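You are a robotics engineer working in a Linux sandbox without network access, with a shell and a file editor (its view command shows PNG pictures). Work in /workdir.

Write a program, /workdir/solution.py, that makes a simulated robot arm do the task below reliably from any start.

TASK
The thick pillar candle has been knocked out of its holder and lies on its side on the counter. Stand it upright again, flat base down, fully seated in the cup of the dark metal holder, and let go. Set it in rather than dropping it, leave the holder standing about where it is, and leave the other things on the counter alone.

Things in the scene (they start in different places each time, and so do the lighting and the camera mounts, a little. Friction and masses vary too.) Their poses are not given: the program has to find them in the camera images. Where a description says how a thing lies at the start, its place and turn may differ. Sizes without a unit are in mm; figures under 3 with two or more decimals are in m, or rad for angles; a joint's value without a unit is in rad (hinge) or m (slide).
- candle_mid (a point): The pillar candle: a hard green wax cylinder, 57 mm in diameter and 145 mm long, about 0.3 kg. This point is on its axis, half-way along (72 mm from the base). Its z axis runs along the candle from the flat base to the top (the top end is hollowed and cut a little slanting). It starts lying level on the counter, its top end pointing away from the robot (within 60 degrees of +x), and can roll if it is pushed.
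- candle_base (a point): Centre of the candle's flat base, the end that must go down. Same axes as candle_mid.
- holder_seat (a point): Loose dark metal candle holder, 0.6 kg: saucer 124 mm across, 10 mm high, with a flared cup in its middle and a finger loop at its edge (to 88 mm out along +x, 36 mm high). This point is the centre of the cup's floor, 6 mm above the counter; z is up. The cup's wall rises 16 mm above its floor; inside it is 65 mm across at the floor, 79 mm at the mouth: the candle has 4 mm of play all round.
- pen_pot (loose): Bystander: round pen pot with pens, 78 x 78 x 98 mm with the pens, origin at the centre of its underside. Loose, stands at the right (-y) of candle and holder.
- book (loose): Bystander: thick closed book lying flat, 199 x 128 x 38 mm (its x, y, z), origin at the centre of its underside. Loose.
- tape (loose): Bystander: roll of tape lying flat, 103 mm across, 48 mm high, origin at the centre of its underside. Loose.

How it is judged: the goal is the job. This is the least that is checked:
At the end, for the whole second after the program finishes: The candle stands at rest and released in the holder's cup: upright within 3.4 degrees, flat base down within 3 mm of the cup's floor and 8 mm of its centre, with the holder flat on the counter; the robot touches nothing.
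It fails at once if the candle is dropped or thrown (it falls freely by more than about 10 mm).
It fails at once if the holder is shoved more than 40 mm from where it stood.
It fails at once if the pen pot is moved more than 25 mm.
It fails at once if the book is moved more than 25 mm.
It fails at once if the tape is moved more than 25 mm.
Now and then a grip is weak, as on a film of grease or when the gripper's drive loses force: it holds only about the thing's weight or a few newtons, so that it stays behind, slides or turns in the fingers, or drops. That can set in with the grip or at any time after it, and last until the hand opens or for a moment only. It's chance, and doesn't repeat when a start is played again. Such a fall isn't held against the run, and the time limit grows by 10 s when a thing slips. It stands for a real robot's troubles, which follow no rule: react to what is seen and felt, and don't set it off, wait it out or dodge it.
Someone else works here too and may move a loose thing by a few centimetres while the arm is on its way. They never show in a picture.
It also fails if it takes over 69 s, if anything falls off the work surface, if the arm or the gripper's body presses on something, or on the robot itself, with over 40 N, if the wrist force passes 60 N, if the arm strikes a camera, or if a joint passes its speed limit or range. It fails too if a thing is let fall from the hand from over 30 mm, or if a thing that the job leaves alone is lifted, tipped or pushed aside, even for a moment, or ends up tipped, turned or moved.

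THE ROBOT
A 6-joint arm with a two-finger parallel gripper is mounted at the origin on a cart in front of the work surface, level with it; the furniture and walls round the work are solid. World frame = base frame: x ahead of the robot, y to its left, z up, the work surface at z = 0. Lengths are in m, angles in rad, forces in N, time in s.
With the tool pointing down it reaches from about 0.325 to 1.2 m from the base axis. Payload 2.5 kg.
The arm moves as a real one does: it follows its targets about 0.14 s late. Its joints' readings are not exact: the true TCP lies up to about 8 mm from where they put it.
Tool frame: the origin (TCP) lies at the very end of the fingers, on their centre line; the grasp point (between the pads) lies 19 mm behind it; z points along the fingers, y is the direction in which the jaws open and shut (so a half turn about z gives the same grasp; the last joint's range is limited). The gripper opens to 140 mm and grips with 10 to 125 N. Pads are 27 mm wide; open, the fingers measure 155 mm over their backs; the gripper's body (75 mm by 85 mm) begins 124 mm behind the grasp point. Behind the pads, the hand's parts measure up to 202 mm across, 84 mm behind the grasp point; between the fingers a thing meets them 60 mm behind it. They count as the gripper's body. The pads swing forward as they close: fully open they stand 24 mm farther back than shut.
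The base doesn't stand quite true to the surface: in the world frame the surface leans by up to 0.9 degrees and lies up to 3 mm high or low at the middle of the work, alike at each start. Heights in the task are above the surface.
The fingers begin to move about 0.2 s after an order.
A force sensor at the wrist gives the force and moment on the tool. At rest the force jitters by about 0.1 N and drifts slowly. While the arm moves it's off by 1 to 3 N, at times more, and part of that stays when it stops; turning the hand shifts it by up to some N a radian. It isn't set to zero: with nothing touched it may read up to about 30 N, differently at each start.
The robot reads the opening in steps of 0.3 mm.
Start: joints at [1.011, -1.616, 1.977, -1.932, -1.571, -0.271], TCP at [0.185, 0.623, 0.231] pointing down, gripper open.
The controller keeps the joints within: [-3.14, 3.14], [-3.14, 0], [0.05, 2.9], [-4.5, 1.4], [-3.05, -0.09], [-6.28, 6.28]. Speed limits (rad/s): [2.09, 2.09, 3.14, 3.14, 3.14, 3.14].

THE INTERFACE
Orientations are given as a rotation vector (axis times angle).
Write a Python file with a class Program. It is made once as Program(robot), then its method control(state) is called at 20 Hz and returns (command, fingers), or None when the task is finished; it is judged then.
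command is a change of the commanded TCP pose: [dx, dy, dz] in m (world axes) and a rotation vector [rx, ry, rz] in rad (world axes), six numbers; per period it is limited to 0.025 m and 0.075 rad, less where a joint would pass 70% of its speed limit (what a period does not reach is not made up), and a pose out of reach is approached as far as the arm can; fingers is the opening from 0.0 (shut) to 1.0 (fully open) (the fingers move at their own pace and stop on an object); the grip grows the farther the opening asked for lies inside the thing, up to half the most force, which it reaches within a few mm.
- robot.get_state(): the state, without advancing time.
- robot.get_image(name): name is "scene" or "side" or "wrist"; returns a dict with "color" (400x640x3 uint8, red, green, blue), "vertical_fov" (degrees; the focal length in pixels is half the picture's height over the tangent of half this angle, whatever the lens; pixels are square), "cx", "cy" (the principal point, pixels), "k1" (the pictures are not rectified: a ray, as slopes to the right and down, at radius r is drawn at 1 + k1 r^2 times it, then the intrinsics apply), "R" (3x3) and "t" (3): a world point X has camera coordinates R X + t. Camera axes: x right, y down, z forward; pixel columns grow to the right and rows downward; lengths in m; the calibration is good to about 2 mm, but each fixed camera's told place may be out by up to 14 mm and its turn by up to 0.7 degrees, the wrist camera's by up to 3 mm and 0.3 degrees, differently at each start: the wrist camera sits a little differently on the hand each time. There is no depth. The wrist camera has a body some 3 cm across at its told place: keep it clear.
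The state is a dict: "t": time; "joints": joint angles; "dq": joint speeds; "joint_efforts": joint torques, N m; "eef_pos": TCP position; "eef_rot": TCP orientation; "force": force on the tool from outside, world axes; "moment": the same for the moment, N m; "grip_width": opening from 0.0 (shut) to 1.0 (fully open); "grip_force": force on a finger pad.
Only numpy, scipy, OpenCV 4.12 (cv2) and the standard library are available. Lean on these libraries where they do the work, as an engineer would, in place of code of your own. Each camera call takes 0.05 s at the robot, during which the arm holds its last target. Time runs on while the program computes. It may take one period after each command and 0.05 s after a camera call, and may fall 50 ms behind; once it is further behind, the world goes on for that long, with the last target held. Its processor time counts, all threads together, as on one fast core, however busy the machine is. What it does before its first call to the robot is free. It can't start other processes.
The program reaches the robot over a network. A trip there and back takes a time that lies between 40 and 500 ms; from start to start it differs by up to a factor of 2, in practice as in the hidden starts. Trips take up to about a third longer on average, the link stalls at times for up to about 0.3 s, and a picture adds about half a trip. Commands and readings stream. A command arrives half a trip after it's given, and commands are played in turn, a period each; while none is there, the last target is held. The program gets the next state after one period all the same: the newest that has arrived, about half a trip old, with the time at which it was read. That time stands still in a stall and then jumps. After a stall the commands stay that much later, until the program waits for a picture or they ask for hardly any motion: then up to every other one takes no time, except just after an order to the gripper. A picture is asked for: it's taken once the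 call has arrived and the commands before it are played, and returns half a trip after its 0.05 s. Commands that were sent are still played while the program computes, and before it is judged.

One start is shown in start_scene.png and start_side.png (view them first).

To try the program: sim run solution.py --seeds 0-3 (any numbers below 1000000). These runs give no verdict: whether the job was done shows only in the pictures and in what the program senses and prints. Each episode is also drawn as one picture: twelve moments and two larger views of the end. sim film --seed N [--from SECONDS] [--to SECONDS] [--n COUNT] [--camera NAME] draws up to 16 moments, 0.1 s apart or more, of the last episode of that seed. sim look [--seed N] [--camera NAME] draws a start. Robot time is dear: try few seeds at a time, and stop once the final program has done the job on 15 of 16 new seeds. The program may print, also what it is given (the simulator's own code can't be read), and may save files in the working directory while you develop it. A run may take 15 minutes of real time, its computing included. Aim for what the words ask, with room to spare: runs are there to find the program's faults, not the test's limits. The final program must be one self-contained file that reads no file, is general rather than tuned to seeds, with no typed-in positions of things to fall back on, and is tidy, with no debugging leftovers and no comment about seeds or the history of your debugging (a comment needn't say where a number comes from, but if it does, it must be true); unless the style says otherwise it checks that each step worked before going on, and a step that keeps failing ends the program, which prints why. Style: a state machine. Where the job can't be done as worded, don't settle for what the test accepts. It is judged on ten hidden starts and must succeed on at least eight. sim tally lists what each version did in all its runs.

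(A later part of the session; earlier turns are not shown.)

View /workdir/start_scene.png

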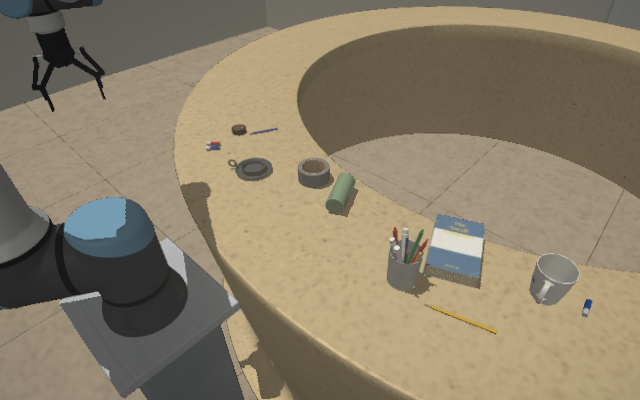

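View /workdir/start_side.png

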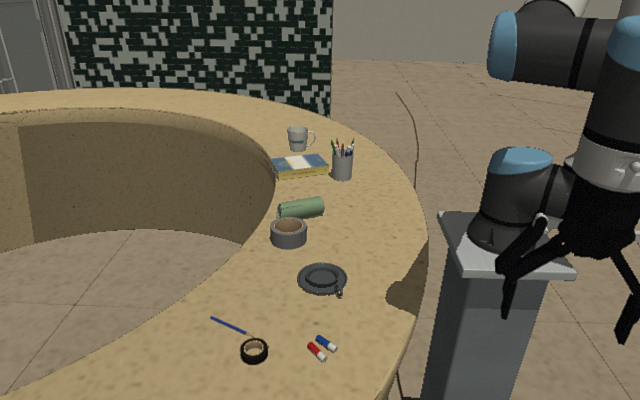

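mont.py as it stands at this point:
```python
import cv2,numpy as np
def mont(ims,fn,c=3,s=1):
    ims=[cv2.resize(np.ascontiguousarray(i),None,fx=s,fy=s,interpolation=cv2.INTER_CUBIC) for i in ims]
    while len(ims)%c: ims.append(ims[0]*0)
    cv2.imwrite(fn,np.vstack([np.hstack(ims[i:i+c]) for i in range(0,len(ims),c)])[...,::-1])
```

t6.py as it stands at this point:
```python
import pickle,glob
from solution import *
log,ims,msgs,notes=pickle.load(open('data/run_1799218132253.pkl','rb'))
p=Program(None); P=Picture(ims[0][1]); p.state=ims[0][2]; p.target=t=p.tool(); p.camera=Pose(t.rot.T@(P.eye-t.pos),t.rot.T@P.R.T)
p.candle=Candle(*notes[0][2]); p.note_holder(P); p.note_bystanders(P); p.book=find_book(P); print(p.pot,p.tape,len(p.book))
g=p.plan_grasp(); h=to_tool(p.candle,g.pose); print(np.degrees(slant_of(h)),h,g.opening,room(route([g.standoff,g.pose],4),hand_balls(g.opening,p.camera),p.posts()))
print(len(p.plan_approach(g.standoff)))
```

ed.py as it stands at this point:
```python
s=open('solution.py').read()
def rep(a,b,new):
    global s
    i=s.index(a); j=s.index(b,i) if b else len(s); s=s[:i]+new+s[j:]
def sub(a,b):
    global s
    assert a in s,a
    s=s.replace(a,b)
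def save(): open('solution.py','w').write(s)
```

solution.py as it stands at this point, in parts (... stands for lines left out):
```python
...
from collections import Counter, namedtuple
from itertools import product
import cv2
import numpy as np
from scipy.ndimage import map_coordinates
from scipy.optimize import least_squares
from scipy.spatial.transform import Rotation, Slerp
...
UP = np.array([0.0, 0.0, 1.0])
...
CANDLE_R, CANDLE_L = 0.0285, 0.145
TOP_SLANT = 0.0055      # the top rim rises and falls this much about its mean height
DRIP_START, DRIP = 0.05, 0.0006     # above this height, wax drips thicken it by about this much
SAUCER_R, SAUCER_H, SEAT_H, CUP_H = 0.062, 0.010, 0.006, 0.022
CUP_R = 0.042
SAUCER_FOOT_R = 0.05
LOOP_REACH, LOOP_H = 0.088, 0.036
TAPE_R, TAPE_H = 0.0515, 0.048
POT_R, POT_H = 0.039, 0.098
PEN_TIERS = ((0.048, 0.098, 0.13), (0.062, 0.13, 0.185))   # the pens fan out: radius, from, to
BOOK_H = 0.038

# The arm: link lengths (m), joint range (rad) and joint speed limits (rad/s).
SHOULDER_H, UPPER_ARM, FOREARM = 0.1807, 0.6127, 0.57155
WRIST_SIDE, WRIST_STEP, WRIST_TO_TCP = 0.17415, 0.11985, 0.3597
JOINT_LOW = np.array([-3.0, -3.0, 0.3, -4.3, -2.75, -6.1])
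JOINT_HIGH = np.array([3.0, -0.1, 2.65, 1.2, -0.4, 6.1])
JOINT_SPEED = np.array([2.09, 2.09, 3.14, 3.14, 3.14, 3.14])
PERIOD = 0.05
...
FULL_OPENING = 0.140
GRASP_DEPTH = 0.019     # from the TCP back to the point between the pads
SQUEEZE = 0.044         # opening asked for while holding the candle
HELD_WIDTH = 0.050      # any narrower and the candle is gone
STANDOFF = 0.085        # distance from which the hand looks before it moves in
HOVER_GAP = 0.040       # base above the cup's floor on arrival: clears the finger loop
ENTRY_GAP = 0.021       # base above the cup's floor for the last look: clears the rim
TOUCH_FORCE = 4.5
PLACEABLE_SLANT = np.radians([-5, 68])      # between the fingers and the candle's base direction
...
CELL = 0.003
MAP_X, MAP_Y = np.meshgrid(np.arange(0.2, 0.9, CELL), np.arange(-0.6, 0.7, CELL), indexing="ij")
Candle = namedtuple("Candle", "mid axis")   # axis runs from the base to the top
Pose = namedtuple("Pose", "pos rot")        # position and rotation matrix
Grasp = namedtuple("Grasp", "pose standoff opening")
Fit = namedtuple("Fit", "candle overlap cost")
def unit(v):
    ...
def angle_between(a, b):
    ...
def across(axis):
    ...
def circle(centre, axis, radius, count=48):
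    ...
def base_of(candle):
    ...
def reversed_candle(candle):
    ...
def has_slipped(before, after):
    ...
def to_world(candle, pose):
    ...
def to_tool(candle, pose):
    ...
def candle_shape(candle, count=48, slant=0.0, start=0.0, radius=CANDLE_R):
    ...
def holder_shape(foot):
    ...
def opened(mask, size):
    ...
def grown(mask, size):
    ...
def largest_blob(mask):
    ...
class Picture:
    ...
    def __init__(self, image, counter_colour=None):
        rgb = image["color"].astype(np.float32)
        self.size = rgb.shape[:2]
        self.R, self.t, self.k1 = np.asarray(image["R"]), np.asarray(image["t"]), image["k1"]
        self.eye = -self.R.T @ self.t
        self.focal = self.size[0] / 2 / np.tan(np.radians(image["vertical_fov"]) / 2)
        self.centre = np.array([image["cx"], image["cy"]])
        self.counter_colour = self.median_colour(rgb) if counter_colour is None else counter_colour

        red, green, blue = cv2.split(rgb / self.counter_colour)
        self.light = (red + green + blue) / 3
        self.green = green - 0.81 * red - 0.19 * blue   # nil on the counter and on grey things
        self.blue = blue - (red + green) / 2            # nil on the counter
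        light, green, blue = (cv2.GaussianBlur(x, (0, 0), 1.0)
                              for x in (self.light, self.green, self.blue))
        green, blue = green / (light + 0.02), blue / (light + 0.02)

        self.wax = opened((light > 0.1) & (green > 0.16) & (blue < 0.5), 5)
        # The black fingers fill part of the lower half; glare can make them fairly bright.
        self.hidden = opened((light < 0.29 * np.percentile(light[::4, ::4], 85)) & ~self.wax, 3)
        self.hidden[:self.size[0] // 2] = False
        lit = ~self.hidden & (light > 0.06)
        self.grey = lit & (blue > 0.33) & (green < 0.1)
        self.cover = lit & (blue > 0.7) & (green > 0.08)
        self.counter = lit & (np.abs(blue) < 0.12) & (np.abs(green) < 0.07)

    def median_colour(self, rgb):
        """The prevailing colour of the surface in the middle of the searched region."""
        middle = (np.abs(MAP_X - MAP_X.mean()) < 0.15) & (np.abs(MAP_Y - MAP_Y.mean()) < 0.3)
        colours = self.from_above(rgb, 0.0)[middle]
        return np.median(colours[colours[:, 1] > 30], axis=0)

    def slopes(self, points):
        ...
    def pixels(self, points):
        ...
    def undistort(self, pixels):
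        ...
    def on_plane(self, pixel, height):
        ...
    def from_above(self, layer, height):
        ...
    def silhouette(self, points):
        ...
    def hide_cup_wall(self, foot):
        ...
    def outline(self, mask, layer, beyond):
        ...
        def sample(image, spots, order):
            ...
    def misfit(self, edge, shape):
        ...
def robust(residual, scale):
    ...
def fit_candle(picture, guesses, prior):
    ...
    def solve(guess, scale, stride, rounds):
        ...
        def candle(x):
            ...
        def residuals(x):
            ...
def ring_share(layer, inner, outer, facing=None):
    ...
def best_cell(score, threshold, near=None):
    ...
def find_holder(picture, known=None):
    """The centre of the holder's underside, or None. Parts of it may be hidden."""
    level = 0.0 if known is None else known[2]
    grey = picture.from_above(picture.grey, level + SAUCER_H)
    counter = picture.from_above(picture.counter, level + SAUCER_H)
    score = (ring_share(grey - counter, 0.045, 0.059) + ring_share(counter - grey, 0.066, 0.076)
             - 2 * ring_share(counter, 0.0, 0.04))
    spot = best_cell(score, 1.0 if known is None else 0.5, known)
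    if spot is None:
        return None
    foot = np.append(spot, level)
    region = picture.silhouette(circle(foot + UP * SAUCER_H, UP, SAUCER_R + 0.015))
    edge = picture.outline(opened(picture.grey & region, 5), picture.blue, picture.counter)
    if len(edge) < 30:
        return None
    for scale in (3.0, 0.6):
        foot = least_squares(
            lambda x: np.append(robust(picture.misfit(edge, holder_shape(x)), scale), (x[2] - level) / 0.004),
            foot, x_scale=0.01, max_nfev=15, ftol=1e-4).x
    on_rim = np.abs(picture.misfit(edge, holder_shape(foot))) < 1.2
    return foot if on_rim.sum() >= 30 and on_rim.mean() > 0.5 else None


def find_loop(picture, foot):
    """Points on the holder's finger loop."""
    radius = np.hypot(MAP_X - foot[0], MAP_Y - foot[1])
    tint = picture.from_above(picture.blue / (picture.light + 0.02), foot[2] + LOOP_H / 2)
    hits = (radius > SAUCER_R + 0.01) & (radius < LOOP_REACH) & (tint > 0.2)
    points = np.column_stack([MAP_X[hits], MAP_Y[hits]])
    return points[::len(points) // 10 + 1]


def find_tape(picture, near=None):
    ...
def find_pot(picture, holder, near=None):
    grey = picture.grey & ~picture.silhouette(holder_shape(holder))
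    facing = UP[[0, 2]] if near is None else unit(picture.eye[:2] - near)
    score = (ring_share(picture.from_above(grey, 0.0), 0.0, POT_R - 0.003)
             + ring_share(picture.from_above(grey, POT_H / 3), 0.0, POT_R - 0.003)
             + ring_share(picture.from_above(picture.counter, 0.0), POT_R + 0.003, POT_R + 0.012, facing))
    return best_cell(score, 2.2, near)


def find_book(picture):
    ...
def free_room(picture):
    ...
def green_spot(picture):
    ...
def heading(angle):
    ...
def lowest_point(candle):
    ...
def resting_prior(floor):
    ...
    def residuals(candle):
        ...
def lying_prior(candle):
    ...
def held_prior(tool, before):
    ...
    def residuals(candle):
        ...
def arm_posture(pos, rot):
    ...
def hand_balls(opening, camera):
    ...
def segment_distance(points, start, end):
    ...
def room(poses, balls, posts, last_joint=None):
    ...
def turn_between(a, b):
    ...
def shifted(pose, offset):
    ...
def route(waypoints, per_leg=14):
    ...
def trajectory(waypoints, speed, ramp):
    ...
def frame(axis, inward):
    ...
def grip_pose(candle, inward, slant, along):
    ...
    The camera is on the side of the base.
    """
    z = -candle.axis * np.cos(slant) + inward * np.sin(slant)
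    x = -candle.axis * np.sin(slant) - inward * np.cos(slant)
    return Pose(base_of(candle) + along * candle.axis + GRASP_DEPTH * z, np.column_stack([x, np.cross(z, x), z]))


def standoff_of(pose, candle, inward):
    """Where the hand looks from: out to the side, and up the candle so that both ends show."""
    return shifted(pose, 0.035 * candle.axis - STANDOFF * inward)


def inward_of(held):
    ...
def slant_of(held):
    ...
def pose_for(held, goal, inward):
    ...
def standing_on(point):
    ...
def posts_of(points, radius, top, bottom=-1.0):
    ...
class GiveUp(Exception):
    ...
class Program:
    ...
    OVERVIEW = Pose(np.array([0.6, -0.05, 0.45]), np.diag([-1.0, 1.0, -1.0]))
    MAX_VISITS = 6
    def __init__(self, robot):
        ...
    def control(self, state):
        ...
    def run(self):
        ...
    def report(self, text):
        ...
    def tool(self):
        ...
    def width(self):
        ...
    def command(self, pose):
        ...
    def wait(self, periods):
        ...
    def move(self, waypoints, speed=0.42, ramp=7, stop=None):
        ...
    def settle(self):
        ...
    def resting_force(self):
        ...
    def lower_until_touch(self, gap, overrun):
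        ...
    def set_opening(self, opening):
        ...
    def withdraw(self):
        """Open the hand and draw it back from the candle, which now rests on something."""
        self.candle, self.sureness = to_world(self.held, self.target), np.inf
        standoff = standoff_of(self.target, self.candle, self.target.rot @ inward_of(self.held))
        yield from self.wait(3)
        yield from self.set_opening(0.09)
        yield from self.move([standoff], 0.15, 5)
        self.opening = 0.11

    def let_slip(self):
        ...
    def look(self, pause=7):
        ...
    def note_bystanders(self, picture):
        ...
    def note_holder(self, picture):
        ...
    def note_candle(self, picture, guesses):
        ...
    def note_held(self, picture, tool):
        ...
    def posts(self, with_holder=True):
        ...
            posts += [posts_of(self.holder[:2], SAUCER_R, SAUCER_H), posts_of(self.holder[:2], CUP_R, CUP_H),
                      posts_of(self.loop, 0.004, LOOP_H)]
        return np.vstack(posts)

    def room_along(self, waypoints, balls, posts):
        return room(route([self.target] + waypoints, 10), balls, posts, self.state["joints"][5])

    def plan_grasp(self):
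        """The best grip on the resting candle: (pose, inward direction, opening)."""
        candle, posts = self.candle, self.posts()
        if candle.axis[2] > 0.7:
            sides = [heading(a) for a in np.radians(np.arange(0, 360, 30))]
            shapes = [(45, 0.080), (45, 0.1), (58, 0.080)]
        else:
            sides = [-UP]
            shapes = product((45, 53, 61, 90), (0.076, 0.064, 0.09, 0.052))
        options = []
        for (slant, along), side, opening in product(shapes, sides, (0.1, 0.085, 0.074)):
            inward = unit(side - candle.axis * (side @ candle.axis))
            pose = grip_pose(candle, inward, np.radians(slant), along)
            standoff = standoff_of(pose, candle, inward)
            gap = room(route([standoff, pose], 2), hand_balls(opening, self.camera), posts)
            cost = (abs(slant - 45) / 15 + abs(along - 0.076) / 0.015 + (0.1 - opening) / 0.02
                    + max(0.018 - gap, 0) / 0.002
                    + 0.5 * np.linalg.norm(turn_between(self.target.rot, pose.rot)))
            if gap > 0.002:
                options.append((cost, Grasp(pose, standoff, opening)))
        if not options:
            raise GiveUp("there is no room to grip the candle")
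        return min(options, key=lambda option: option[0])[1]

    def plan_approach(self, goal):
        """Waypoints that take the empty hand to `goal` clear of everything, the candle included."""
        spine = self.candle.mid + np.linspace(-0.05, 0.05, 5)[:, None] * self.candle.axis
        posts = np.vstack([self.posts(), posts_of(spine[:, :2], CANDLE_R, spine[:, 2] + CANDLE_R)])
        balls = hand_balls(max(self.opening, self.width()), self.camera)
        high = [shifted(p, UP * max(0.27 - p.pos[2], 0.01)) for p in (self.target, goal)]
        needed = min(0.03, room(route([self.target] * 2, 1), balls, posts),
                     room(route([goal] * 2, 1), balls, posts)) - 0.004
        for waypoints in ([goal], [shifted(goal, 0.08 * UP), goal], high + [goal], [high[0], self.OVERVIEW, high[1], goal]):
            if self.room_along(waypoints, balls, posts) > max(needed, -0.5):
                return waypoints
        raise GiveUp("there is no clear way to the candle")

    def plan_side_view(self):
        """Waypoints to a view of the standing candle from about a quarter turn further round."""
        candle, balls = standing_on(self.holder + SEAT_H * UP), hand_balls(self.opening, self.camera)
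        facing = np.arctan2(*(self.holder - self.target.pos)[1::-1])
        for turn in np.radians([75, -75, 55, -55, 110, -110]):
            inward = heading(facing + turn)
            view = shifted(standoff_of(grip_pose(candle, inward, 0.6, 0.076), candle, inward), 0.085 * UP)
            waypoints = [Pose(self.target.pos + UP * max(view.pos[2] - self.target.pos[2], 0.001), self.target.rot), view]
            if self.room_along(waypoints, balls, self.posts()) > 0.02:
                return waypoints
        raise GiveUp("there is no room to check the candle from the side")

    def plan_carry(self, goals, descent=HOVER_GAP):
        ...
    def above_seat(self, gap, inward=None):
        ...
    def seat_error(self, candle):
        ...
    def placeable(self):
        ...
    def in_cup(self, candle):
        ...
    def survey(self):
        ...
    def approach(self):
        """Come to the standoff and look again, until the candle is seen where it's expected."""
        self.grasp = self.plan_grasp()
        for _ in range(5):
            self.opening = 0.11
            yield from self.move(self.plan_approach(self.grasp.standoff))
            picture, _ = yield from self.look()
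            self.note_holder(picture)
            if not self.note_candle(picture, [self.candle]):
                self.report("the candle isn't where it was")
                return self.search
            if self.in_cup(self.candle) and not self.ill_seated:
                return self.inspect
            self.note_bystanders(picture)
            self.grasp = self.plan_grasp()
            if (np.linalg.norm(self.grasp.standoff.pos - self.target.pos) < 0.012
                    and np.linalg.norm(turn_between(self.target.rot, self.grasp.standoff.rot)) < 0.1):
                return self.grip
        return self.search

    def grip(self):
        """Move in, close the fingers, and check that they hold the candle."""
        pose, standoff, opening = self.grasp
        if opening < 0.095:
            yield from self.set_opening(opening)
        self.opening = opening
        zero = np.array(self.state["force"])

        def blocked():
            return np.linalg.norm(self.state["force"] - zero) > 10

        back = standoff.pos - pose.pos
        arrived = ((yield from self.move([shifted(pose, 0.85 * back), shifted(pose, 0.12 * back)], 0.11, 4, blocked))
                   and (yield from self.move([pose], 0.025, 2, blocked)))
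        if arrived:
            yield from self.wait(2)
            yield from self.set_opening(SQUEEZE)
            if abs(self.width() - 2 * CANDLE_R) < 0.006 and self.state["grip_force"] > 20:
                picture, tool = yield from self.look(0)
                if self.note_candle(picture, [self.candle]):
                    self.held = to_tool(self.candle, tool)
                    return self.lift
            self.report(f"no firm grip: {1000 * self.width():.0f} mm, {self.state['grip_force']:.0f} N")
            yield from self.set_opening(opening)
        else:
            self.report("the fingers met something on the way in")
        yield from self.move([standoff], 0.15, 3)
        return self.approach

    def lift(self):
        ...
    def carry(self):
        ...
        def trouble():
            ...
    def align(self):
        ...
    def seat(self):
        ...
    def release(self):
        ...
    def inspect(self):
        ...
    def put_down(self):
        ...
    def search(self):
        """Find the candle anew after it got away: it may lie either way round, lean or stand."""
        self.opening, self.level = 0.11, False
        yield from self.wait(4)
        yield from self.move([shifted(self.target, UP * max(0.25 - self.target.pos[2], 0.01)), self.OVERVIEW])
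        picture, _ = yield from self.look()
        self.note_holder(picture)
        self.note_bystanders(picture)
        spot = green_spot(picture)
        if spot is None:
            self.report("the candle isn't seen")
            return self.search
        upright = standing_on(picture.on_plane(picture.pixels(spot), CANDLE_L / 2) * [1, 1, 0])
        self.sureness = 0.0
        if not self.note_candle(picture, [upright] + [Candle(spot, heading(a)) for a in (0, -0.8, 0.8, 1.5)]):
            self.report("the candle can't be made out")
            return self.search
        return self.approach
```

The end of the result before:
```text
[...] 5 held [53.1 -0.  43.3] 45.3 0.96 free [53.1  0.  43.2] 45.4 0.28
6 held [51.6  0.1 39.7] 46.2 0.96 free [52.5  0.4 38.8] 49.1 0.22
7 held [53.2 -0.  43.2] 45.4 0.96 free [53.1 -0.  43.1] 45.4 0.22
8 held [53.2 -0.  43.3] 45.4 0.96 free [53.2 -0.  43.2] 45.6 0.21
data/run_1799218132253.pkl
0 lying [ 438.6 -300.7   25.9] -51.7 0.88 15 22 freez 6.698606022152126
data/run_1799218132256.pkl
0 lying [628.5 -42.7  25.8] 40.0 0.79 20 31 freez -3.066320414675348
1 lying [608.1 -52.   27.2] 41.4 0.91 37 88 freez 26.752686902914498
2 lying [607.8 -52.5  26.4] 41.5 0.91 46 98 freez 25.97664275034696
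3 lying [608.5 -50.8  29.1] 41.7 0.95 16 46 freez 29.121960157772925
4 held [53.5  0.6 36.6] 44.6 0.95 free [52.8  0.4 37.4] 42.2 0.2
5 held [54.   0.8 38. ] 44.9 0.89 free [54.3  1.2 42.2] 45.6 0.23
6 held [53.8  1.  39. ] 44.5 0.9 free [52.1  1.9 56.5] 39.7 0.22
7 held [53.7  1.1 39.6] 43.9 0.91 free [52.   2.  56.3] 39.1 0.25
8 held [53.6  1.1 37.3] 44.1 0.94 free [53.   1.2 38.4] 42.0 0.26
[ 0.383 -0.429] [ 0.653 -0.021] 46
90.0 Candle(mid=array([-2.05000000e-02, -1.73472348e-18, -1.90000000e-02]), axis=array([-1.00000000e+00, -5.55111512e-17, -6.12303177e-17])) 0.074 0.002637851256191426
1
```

```bash
cd /workdir; export OMP_NUM_THREADS=1; cat >> t6.py <<'E'
np.set_printoptions(precision=3,suppress=True)
P_=p.posts()
for sl in (30,38,45,53,61,90):
  for al in (.052,.076):
    pose=grip_pose(p.candle,-UP,np.radians(sl),al); r=route([standoff_of(pose,p.candle,-UP),pose],2); b=hand_balls(.074,p.camera)
    print(sl,al,np.array([room(r,b,x) for x in (P_[:46],P_[47:48],P_[48:49],P_[49:50])]),arm_posture(*r)[0][-1])
from mont import *
log,ims,msgs,notes=pickle.load(open('data/run_1799218132256.pkl','rb'));col=Picture(ims[0][1]).counter_colour
o=[]
for i in (0,2,5,6):
    P=Picture(ims[i][1],col); v=ims[i][1]['color'].copy(); v[P.hidden]=(60,0,0); v[P.wax]=v[P.wax]*.7+[0,0,70]
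    e=P.outline(P.wax,P.green,~grown(P.hidden,5)); px=P.centre+P.focal*e*(1+P.k1*(e**2).sum(1,keepdims=True))
    v=cv2.resize(v,None,fx=3,fy=3)
    for q in px: cv2.circle(v,tuple(np.round(q*3+1).astype(int).tolist()),1,(255,255,0),-1)
    o.append(v[300:1170,660:1140])
mont(o,'m.png',4)
E
python3 t6.py; python3 - <<'E'
import pickle;from mont import *
ims=pickle.load(open('data/run_1799218132253.pkl','rb'))[1]
mont([ims[0][1]['color'][:230,:320]],'m2.png',1,3)
E
```

View /workdir/m.png

View /workdir/m2.png

```text
[ 0.383 -0.429] [ 0.653 -0.021] 46
90.0 Candle(mid=array([-2.05000000e-02, -1.73472348e-18, -1.90000000e-02]), axis=array([-1.00000000e+00, -5.55111512e-17, -6.12303177e-17])) 0.074 0.002637851256191426
1
30 0.052 [ 0.022  0.016  0.007 -0.006] [-0.924 -1.029  1.817 -1.312 -1.588  3.132]
30 0.076 [ 0.011  0.016  0.007 -0.006] [-0.923 -1.     1.766 -1.289 -1.587  3.132]
38 0.052 [ 0.042  0.017  0.007 -0.007] [-0.925 -1.114  1.889 -1.439 -1.587  3.129]
38 0.076 [ 0.03   0.017  0.008 -0.007] [-0.924 -1.084  1.84  -1.419 -1.586  3.13 ]
45 0.052 [ 0.059  0.018  0.007 -0.007] [-0.925 -1.188  1.956 -1.554 -1.586  3.127]
45 0.076 [ 0.047  0.017  0.008 -0.007] [-0.925 -1.158  1.908 -1.536 -1.585  3.127]
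53 0.052 [ 0.078  0.02   0.007 -0.007] [-0.926 -1.272  2.037 -1.69  -1.584  3.124]
53 0.076 [ 0.065  0.016  0.007 -0.006] [-0.926 -1.24   1.991 -1.676 -1.584  3.125]
61 0.052 [ 0.097  0.024  0.009 -0.007] [-0.928 -1.354  2.121 -1.832 -1.582  3.121]
61 0.076 [ 0.083  0.016  0.007 -0.005] [-0.927 -1.321  2.076 -1.82  -1.582  3.122]
90 0.052 [0.132 0.045 0.027 0.003] [-0.936 -1.602  2.443 -2.412 -1.571  3.11 ]
90 0.076 [ 0.111  0.032  0.013 -0.006] [-0.934 -1.562  2.404 -2.413 -1.571  3.112]
```

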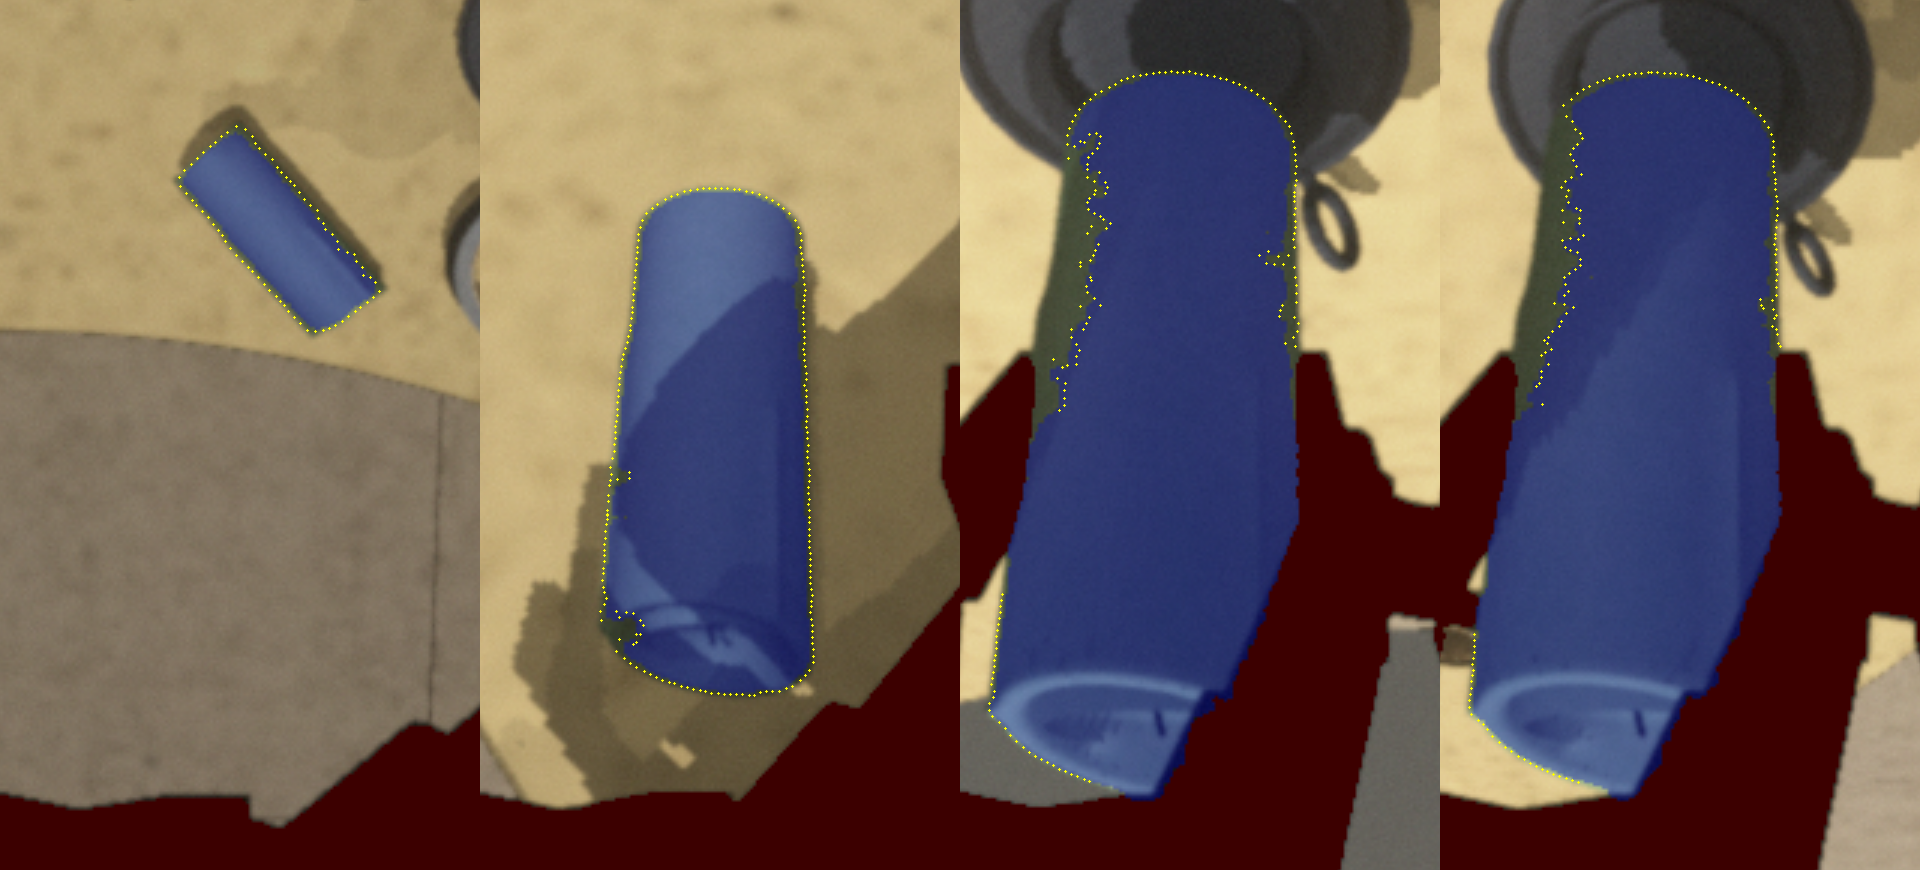

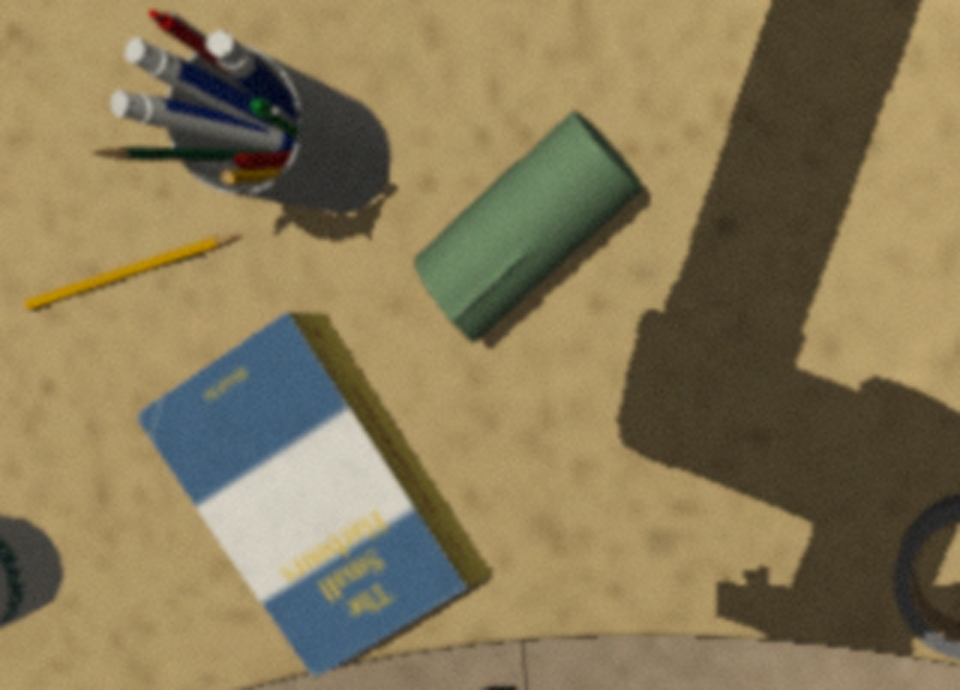

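```bash
cd /workdir; export OMP_NUM_THREADS=1; python3 - <<'E'
from ed import *
rep("        green, blue = green / (light","    def median_colour",'''        greenness, blueness = green / (light + 0.02), blue / (light + 0.02)

        self.wax = opened((green > 0.035) & (greenness > 0.085) & (blueness > -0.12) & (blueness < 0.45), 5)
        # The black fingers fill part of the lower half; glare can make them fairly bright.
        self.hidden = opened((light < 0.29 * np.percentile(light[::4, ::4], 85)) & ~self.wax, 3)
        self.hidden[:self.size[0] // 2] = False
        plain = ~self.hidden & ~self.wax & (light > 0.06)
        self.tint = blueness * plain
        self.grey = np.clip((self.tint - 0.17) / 0.12, 0, 1) * (greenness < 0.1)
        self.cover = (self.tint > 0.55) & (greenness > 0.06)
        self.counter = plain & (np.abs(blueness) < 0.11)

''')
sub("opened(picture.grey & region, 5)","opened((picture.tint > 0.14) & region, 5)")
sub("picture.from_above(picture.blue / (picture.light + 0.02), foot","picture.from_above(picture.tint, foot")
sub("picture.grey & ~picture.silhouette","picture.grey * ~picture.silhouette")
sub("        self.light = (red + green + blue) / 3\n","        light = (red + green + blue) / 3\n")
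sub("(self.light, self.green","(light, self.green")
sub('''def standoff_of(pose, candle, inward):''','''def standoff_of(pose, candle, inward, back=0.035):''')
sub("0.035 * candle.axis - STANDOFF","back * candle.axis - STANDOFF")
rep("    def plan_grasp","    def plan_approach",'''    def plan_grasp(self):
        """The most comfortable grip on the resting candle that keeps clear of the other things."""
        candle, posts = self.candle, self.posts()
        if candle.axis[2] > 0.7:
            choices = product([heading(a) for a in np.radians(np.arange(0, 360, 30))],
                              (45, 35), (0.08, 0.1), (0.1,), (0.035,))
        else:
            choices = product([-UP], (45, 36, 53, 61, 90), (0.076, 0.064, 0.09, 0.052),
                              (0.1, 0.085, 0.074), (0.035, 0.11))
        options = []
        for side, slant, along, opening, back in choices:
            inward = unit(side - candle.axis * (side @ candle.axis))
            pose = grip_pose(candle, inward, np.radians(slant), along)
            cost = (abs(slant - 45) / 12 + abs(along - 0.076) / 0.015 + (0.1 - opening) / 0.02 + back / 0.1
                    + 0.5 * np.linalg.norm(turn_between(self.target.rot, pose.rot)))
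            options.append((cost, Grasp(pose, standoff_of(pose, candle, inward, back), opening)))
        best_cost, best = np.inf, None
        for cost, grasp in sorted(options, key=lambda option: option[0]):
            if cost >= best_cost:
                break
            gap = room(route([grasp.standoff, grasp.pose], 5), hand_balls(grasp.opening, self.camera), posts)
            cost += max(0.018 - gap, 0) / 0.003
            if gap > 0.002 and cost < best_cost:
                best_cost, best = cost, grasp
        if best is None:
            raise GiveUp("there is no room to grip the candle")
        return best

''')
sub("(0.062, 0.13, 0.185)","(0.058, 0.13, 0.185)")
rep("        balls = hand_balls(max(self.opening","    def plan_side",'''        balls = hand_balls(self.opening, self.camera)
        behind = shifted(goal, -0.12 * goal.rot[:, 2])
        up, over = (shifted(p, UP * max(0.27 - p.pos[2], 0.01)) for p in (self.target, behind))
        needed = min(0.035, *(room(route([p, p], 1), balls, posts) for p in (self.target, goal))) - 0.005
        for waypoints in ([goal], [shifted(goal, 0.08 * UP), goal], [behind, goal],
                          [up, over, behind, goal], [up, self.OVERVIEW, over, behind, goal]):
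            if self.room_along(waypoints, balls, posts) > max(needed, -0.5):
                return waypoints
        raise GiveUp("there is no clear way to the candle")

''')
sub('''            self.opening = 0.11
            yield from self.move(self.plan_approach''','''            self.opening = self.grasp.opening
            yield from self.move(self.plan_approach''')
sub("        if opening < 0.095:\n","        if opening != self.opening:\n")
sub("            yield from self.set_opening(opening)\n        self.opening = opening\n","            yield from self.set_opening(opening)\n")
sub('''        yield from self.move([standoff], 0.15, 5)
        self.opening = 0.11
''','''        yield from self.move([standoff], 0.15, 5)
''')
sub("set_opening(0.09)","set_opening(0.1)"); sub("self.opening, self.level = 0.11, False","self.opening, self.level = 0.1, False")
save()
E
python3 t6.py | head -3; python3 replay.py data/run*; cat > t7.py <<'E'
import pickle,glob
from solution import *
for f in sorted(glob.glob('data/sv*')+glob.glob('data/run*')):
    ims=pickle.load(open(f,'rb'))[1]; P=Picture(ims[0][1]); h=find_holder(P)
    m=P.silhouette(holder_shape(h)*1); m=cv2.erode(m.astype(np.uint8),np.ones((7,7)))>0
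    print(h.round(4),find_tape(P),find_pot(P,h),len(find_book(P)),len(find_loop(P,h)),'holder green',P.green[m].mean().round(3),P.tint[m].mean().round(2),'wax',P.wax[m].sum(),free_room(P).max())
E
python3 t7.py
```

View /workdir/m.png

```text
[ 0.383 -0.429] [ 0.653 -0.021] 47
36.0 Candle(mid=array([ 2.05724838e-03,  5.46437895e-17, -1.61684405e-02]), axis=array([-0.58778525,  0.        , -0.80901699])) 0.074 0.007673284832505464
1
data/run_1799217817135.pkl
0 lying [534.9 129.2  26.3] 63.1 0.91 15 31 freez 5.559317989887874
1 lying [534.2 131.8  29.1] 63.8 0.97 14 40 freez 29.31986004406287
2 lying [534.1 131.3  28.9] 63.7 0.96 13 57 freez 28.989282960048186
3 held [52.5  0.1 43.4] 45.1 0.96 free [52.2 -0.  43.5] 44.0 0.23
4 held [53.1 -0.1 43.9] 45.3 0.96 free [53.1 -0.1 44. ] 45.3 0.23
5 held [53.1  0.  43.3] 45.3 0.96 free [53.2  0.  43.2] 45.5 0.24
6 held [51.7  0.1 39.9] 46.2 0.97 free [52.6  0.4 39. ] 49.3 0.23
7 held [53.2 -0.  43.3] 45.4 0.96 free [53.1 -0.  43.2] 45.2 0.27
8 held [53.2 -0.  43.3] 45.4 0.96 free [53.2 -0.  43.3] 45.6 0.33
data/run_1799218132253.pkl
0 lying [ 438.7 -300.6   26. ] -51.6 0.92 16 23 freez 7.304380071869159
data/run_1799218132256.pkl
0 lying [628.1 -41.8  26.6] 41.2 0.92 11 22 freez 3.7395708636730873
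1 lying [607.9 -52.   27.1] 41.5 0.94 17 67 freez 26.82017639975243
2 lying [607.6 -52.7  26.2] 41.5 0.93 15 72 freez 25.779639049065434
3 lying [608.6 -50.6  29.3] 41.7 0.97 12 42 freez 29.35175489487593
4 held [53.5  0.6 36.5] 44.5 0.96 free [53.   0.5 36.9] 42.7 0.23
5 held [54.1  0.7 36. ] 45.3 0.96 free [54.4  0.8 35.9] 46.2 0.23
6 held [54.   0.8 36. ] 45.1 0.96 free [54.2  0.9 35.9] 45.8 0.23
7 held [54.1  0.8 34.7] 45.4 0.96 free [54.4  0.9 34.4] 46.2 0.27
8 held [54.   0.9 33.1] 45.1 0.97 free [53.7  0.8 33. ] 44.2 0.23
[ 0.4797 -0.074  -0.0014] [ 0.632 -0.009] [ 0.425 -0.417] 47 5 holder green 0.015 0.52 wax 0 0.204
[4.294e-01 2.236e-01 4.000e-04] [ 0.653 -0.021] [ 0.383 -0.429] 47 5 holder green 0.007 0.54 wax 0 0.19533026
[ 0.5031  0.1327 -0.003 ] [0.647 0.117] [ 0.611 -0.435] 46 5 holder green -0.002 0.4 wax 0 0.201
[0.4302 0.2233 0.0016] [ 0.653 -0.021] [ 0.383 -0.432] 36 8 holder green 0.007 0.55 wax 0 0.18713489
[ 0.3992  0.2539 -0.0013] [ 0.68  -0.042] [ 0.44  -0.414] 23 5 holder green 0.022 0.44 wax 0 0.18713489
[ 0.4048 -0.2078  0.0036] [ 0.698 -0.009] [ 0.407 -0.411] 31 5 holder green 0.014 0.52 wax 0 0.201
[ 0.5711  0.0832 -0.005 ] [ 0.662 -0.033] [ 0.491 -0.456] 27 8 holder green 0.007 0.56 wax 0 0.18890698
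```

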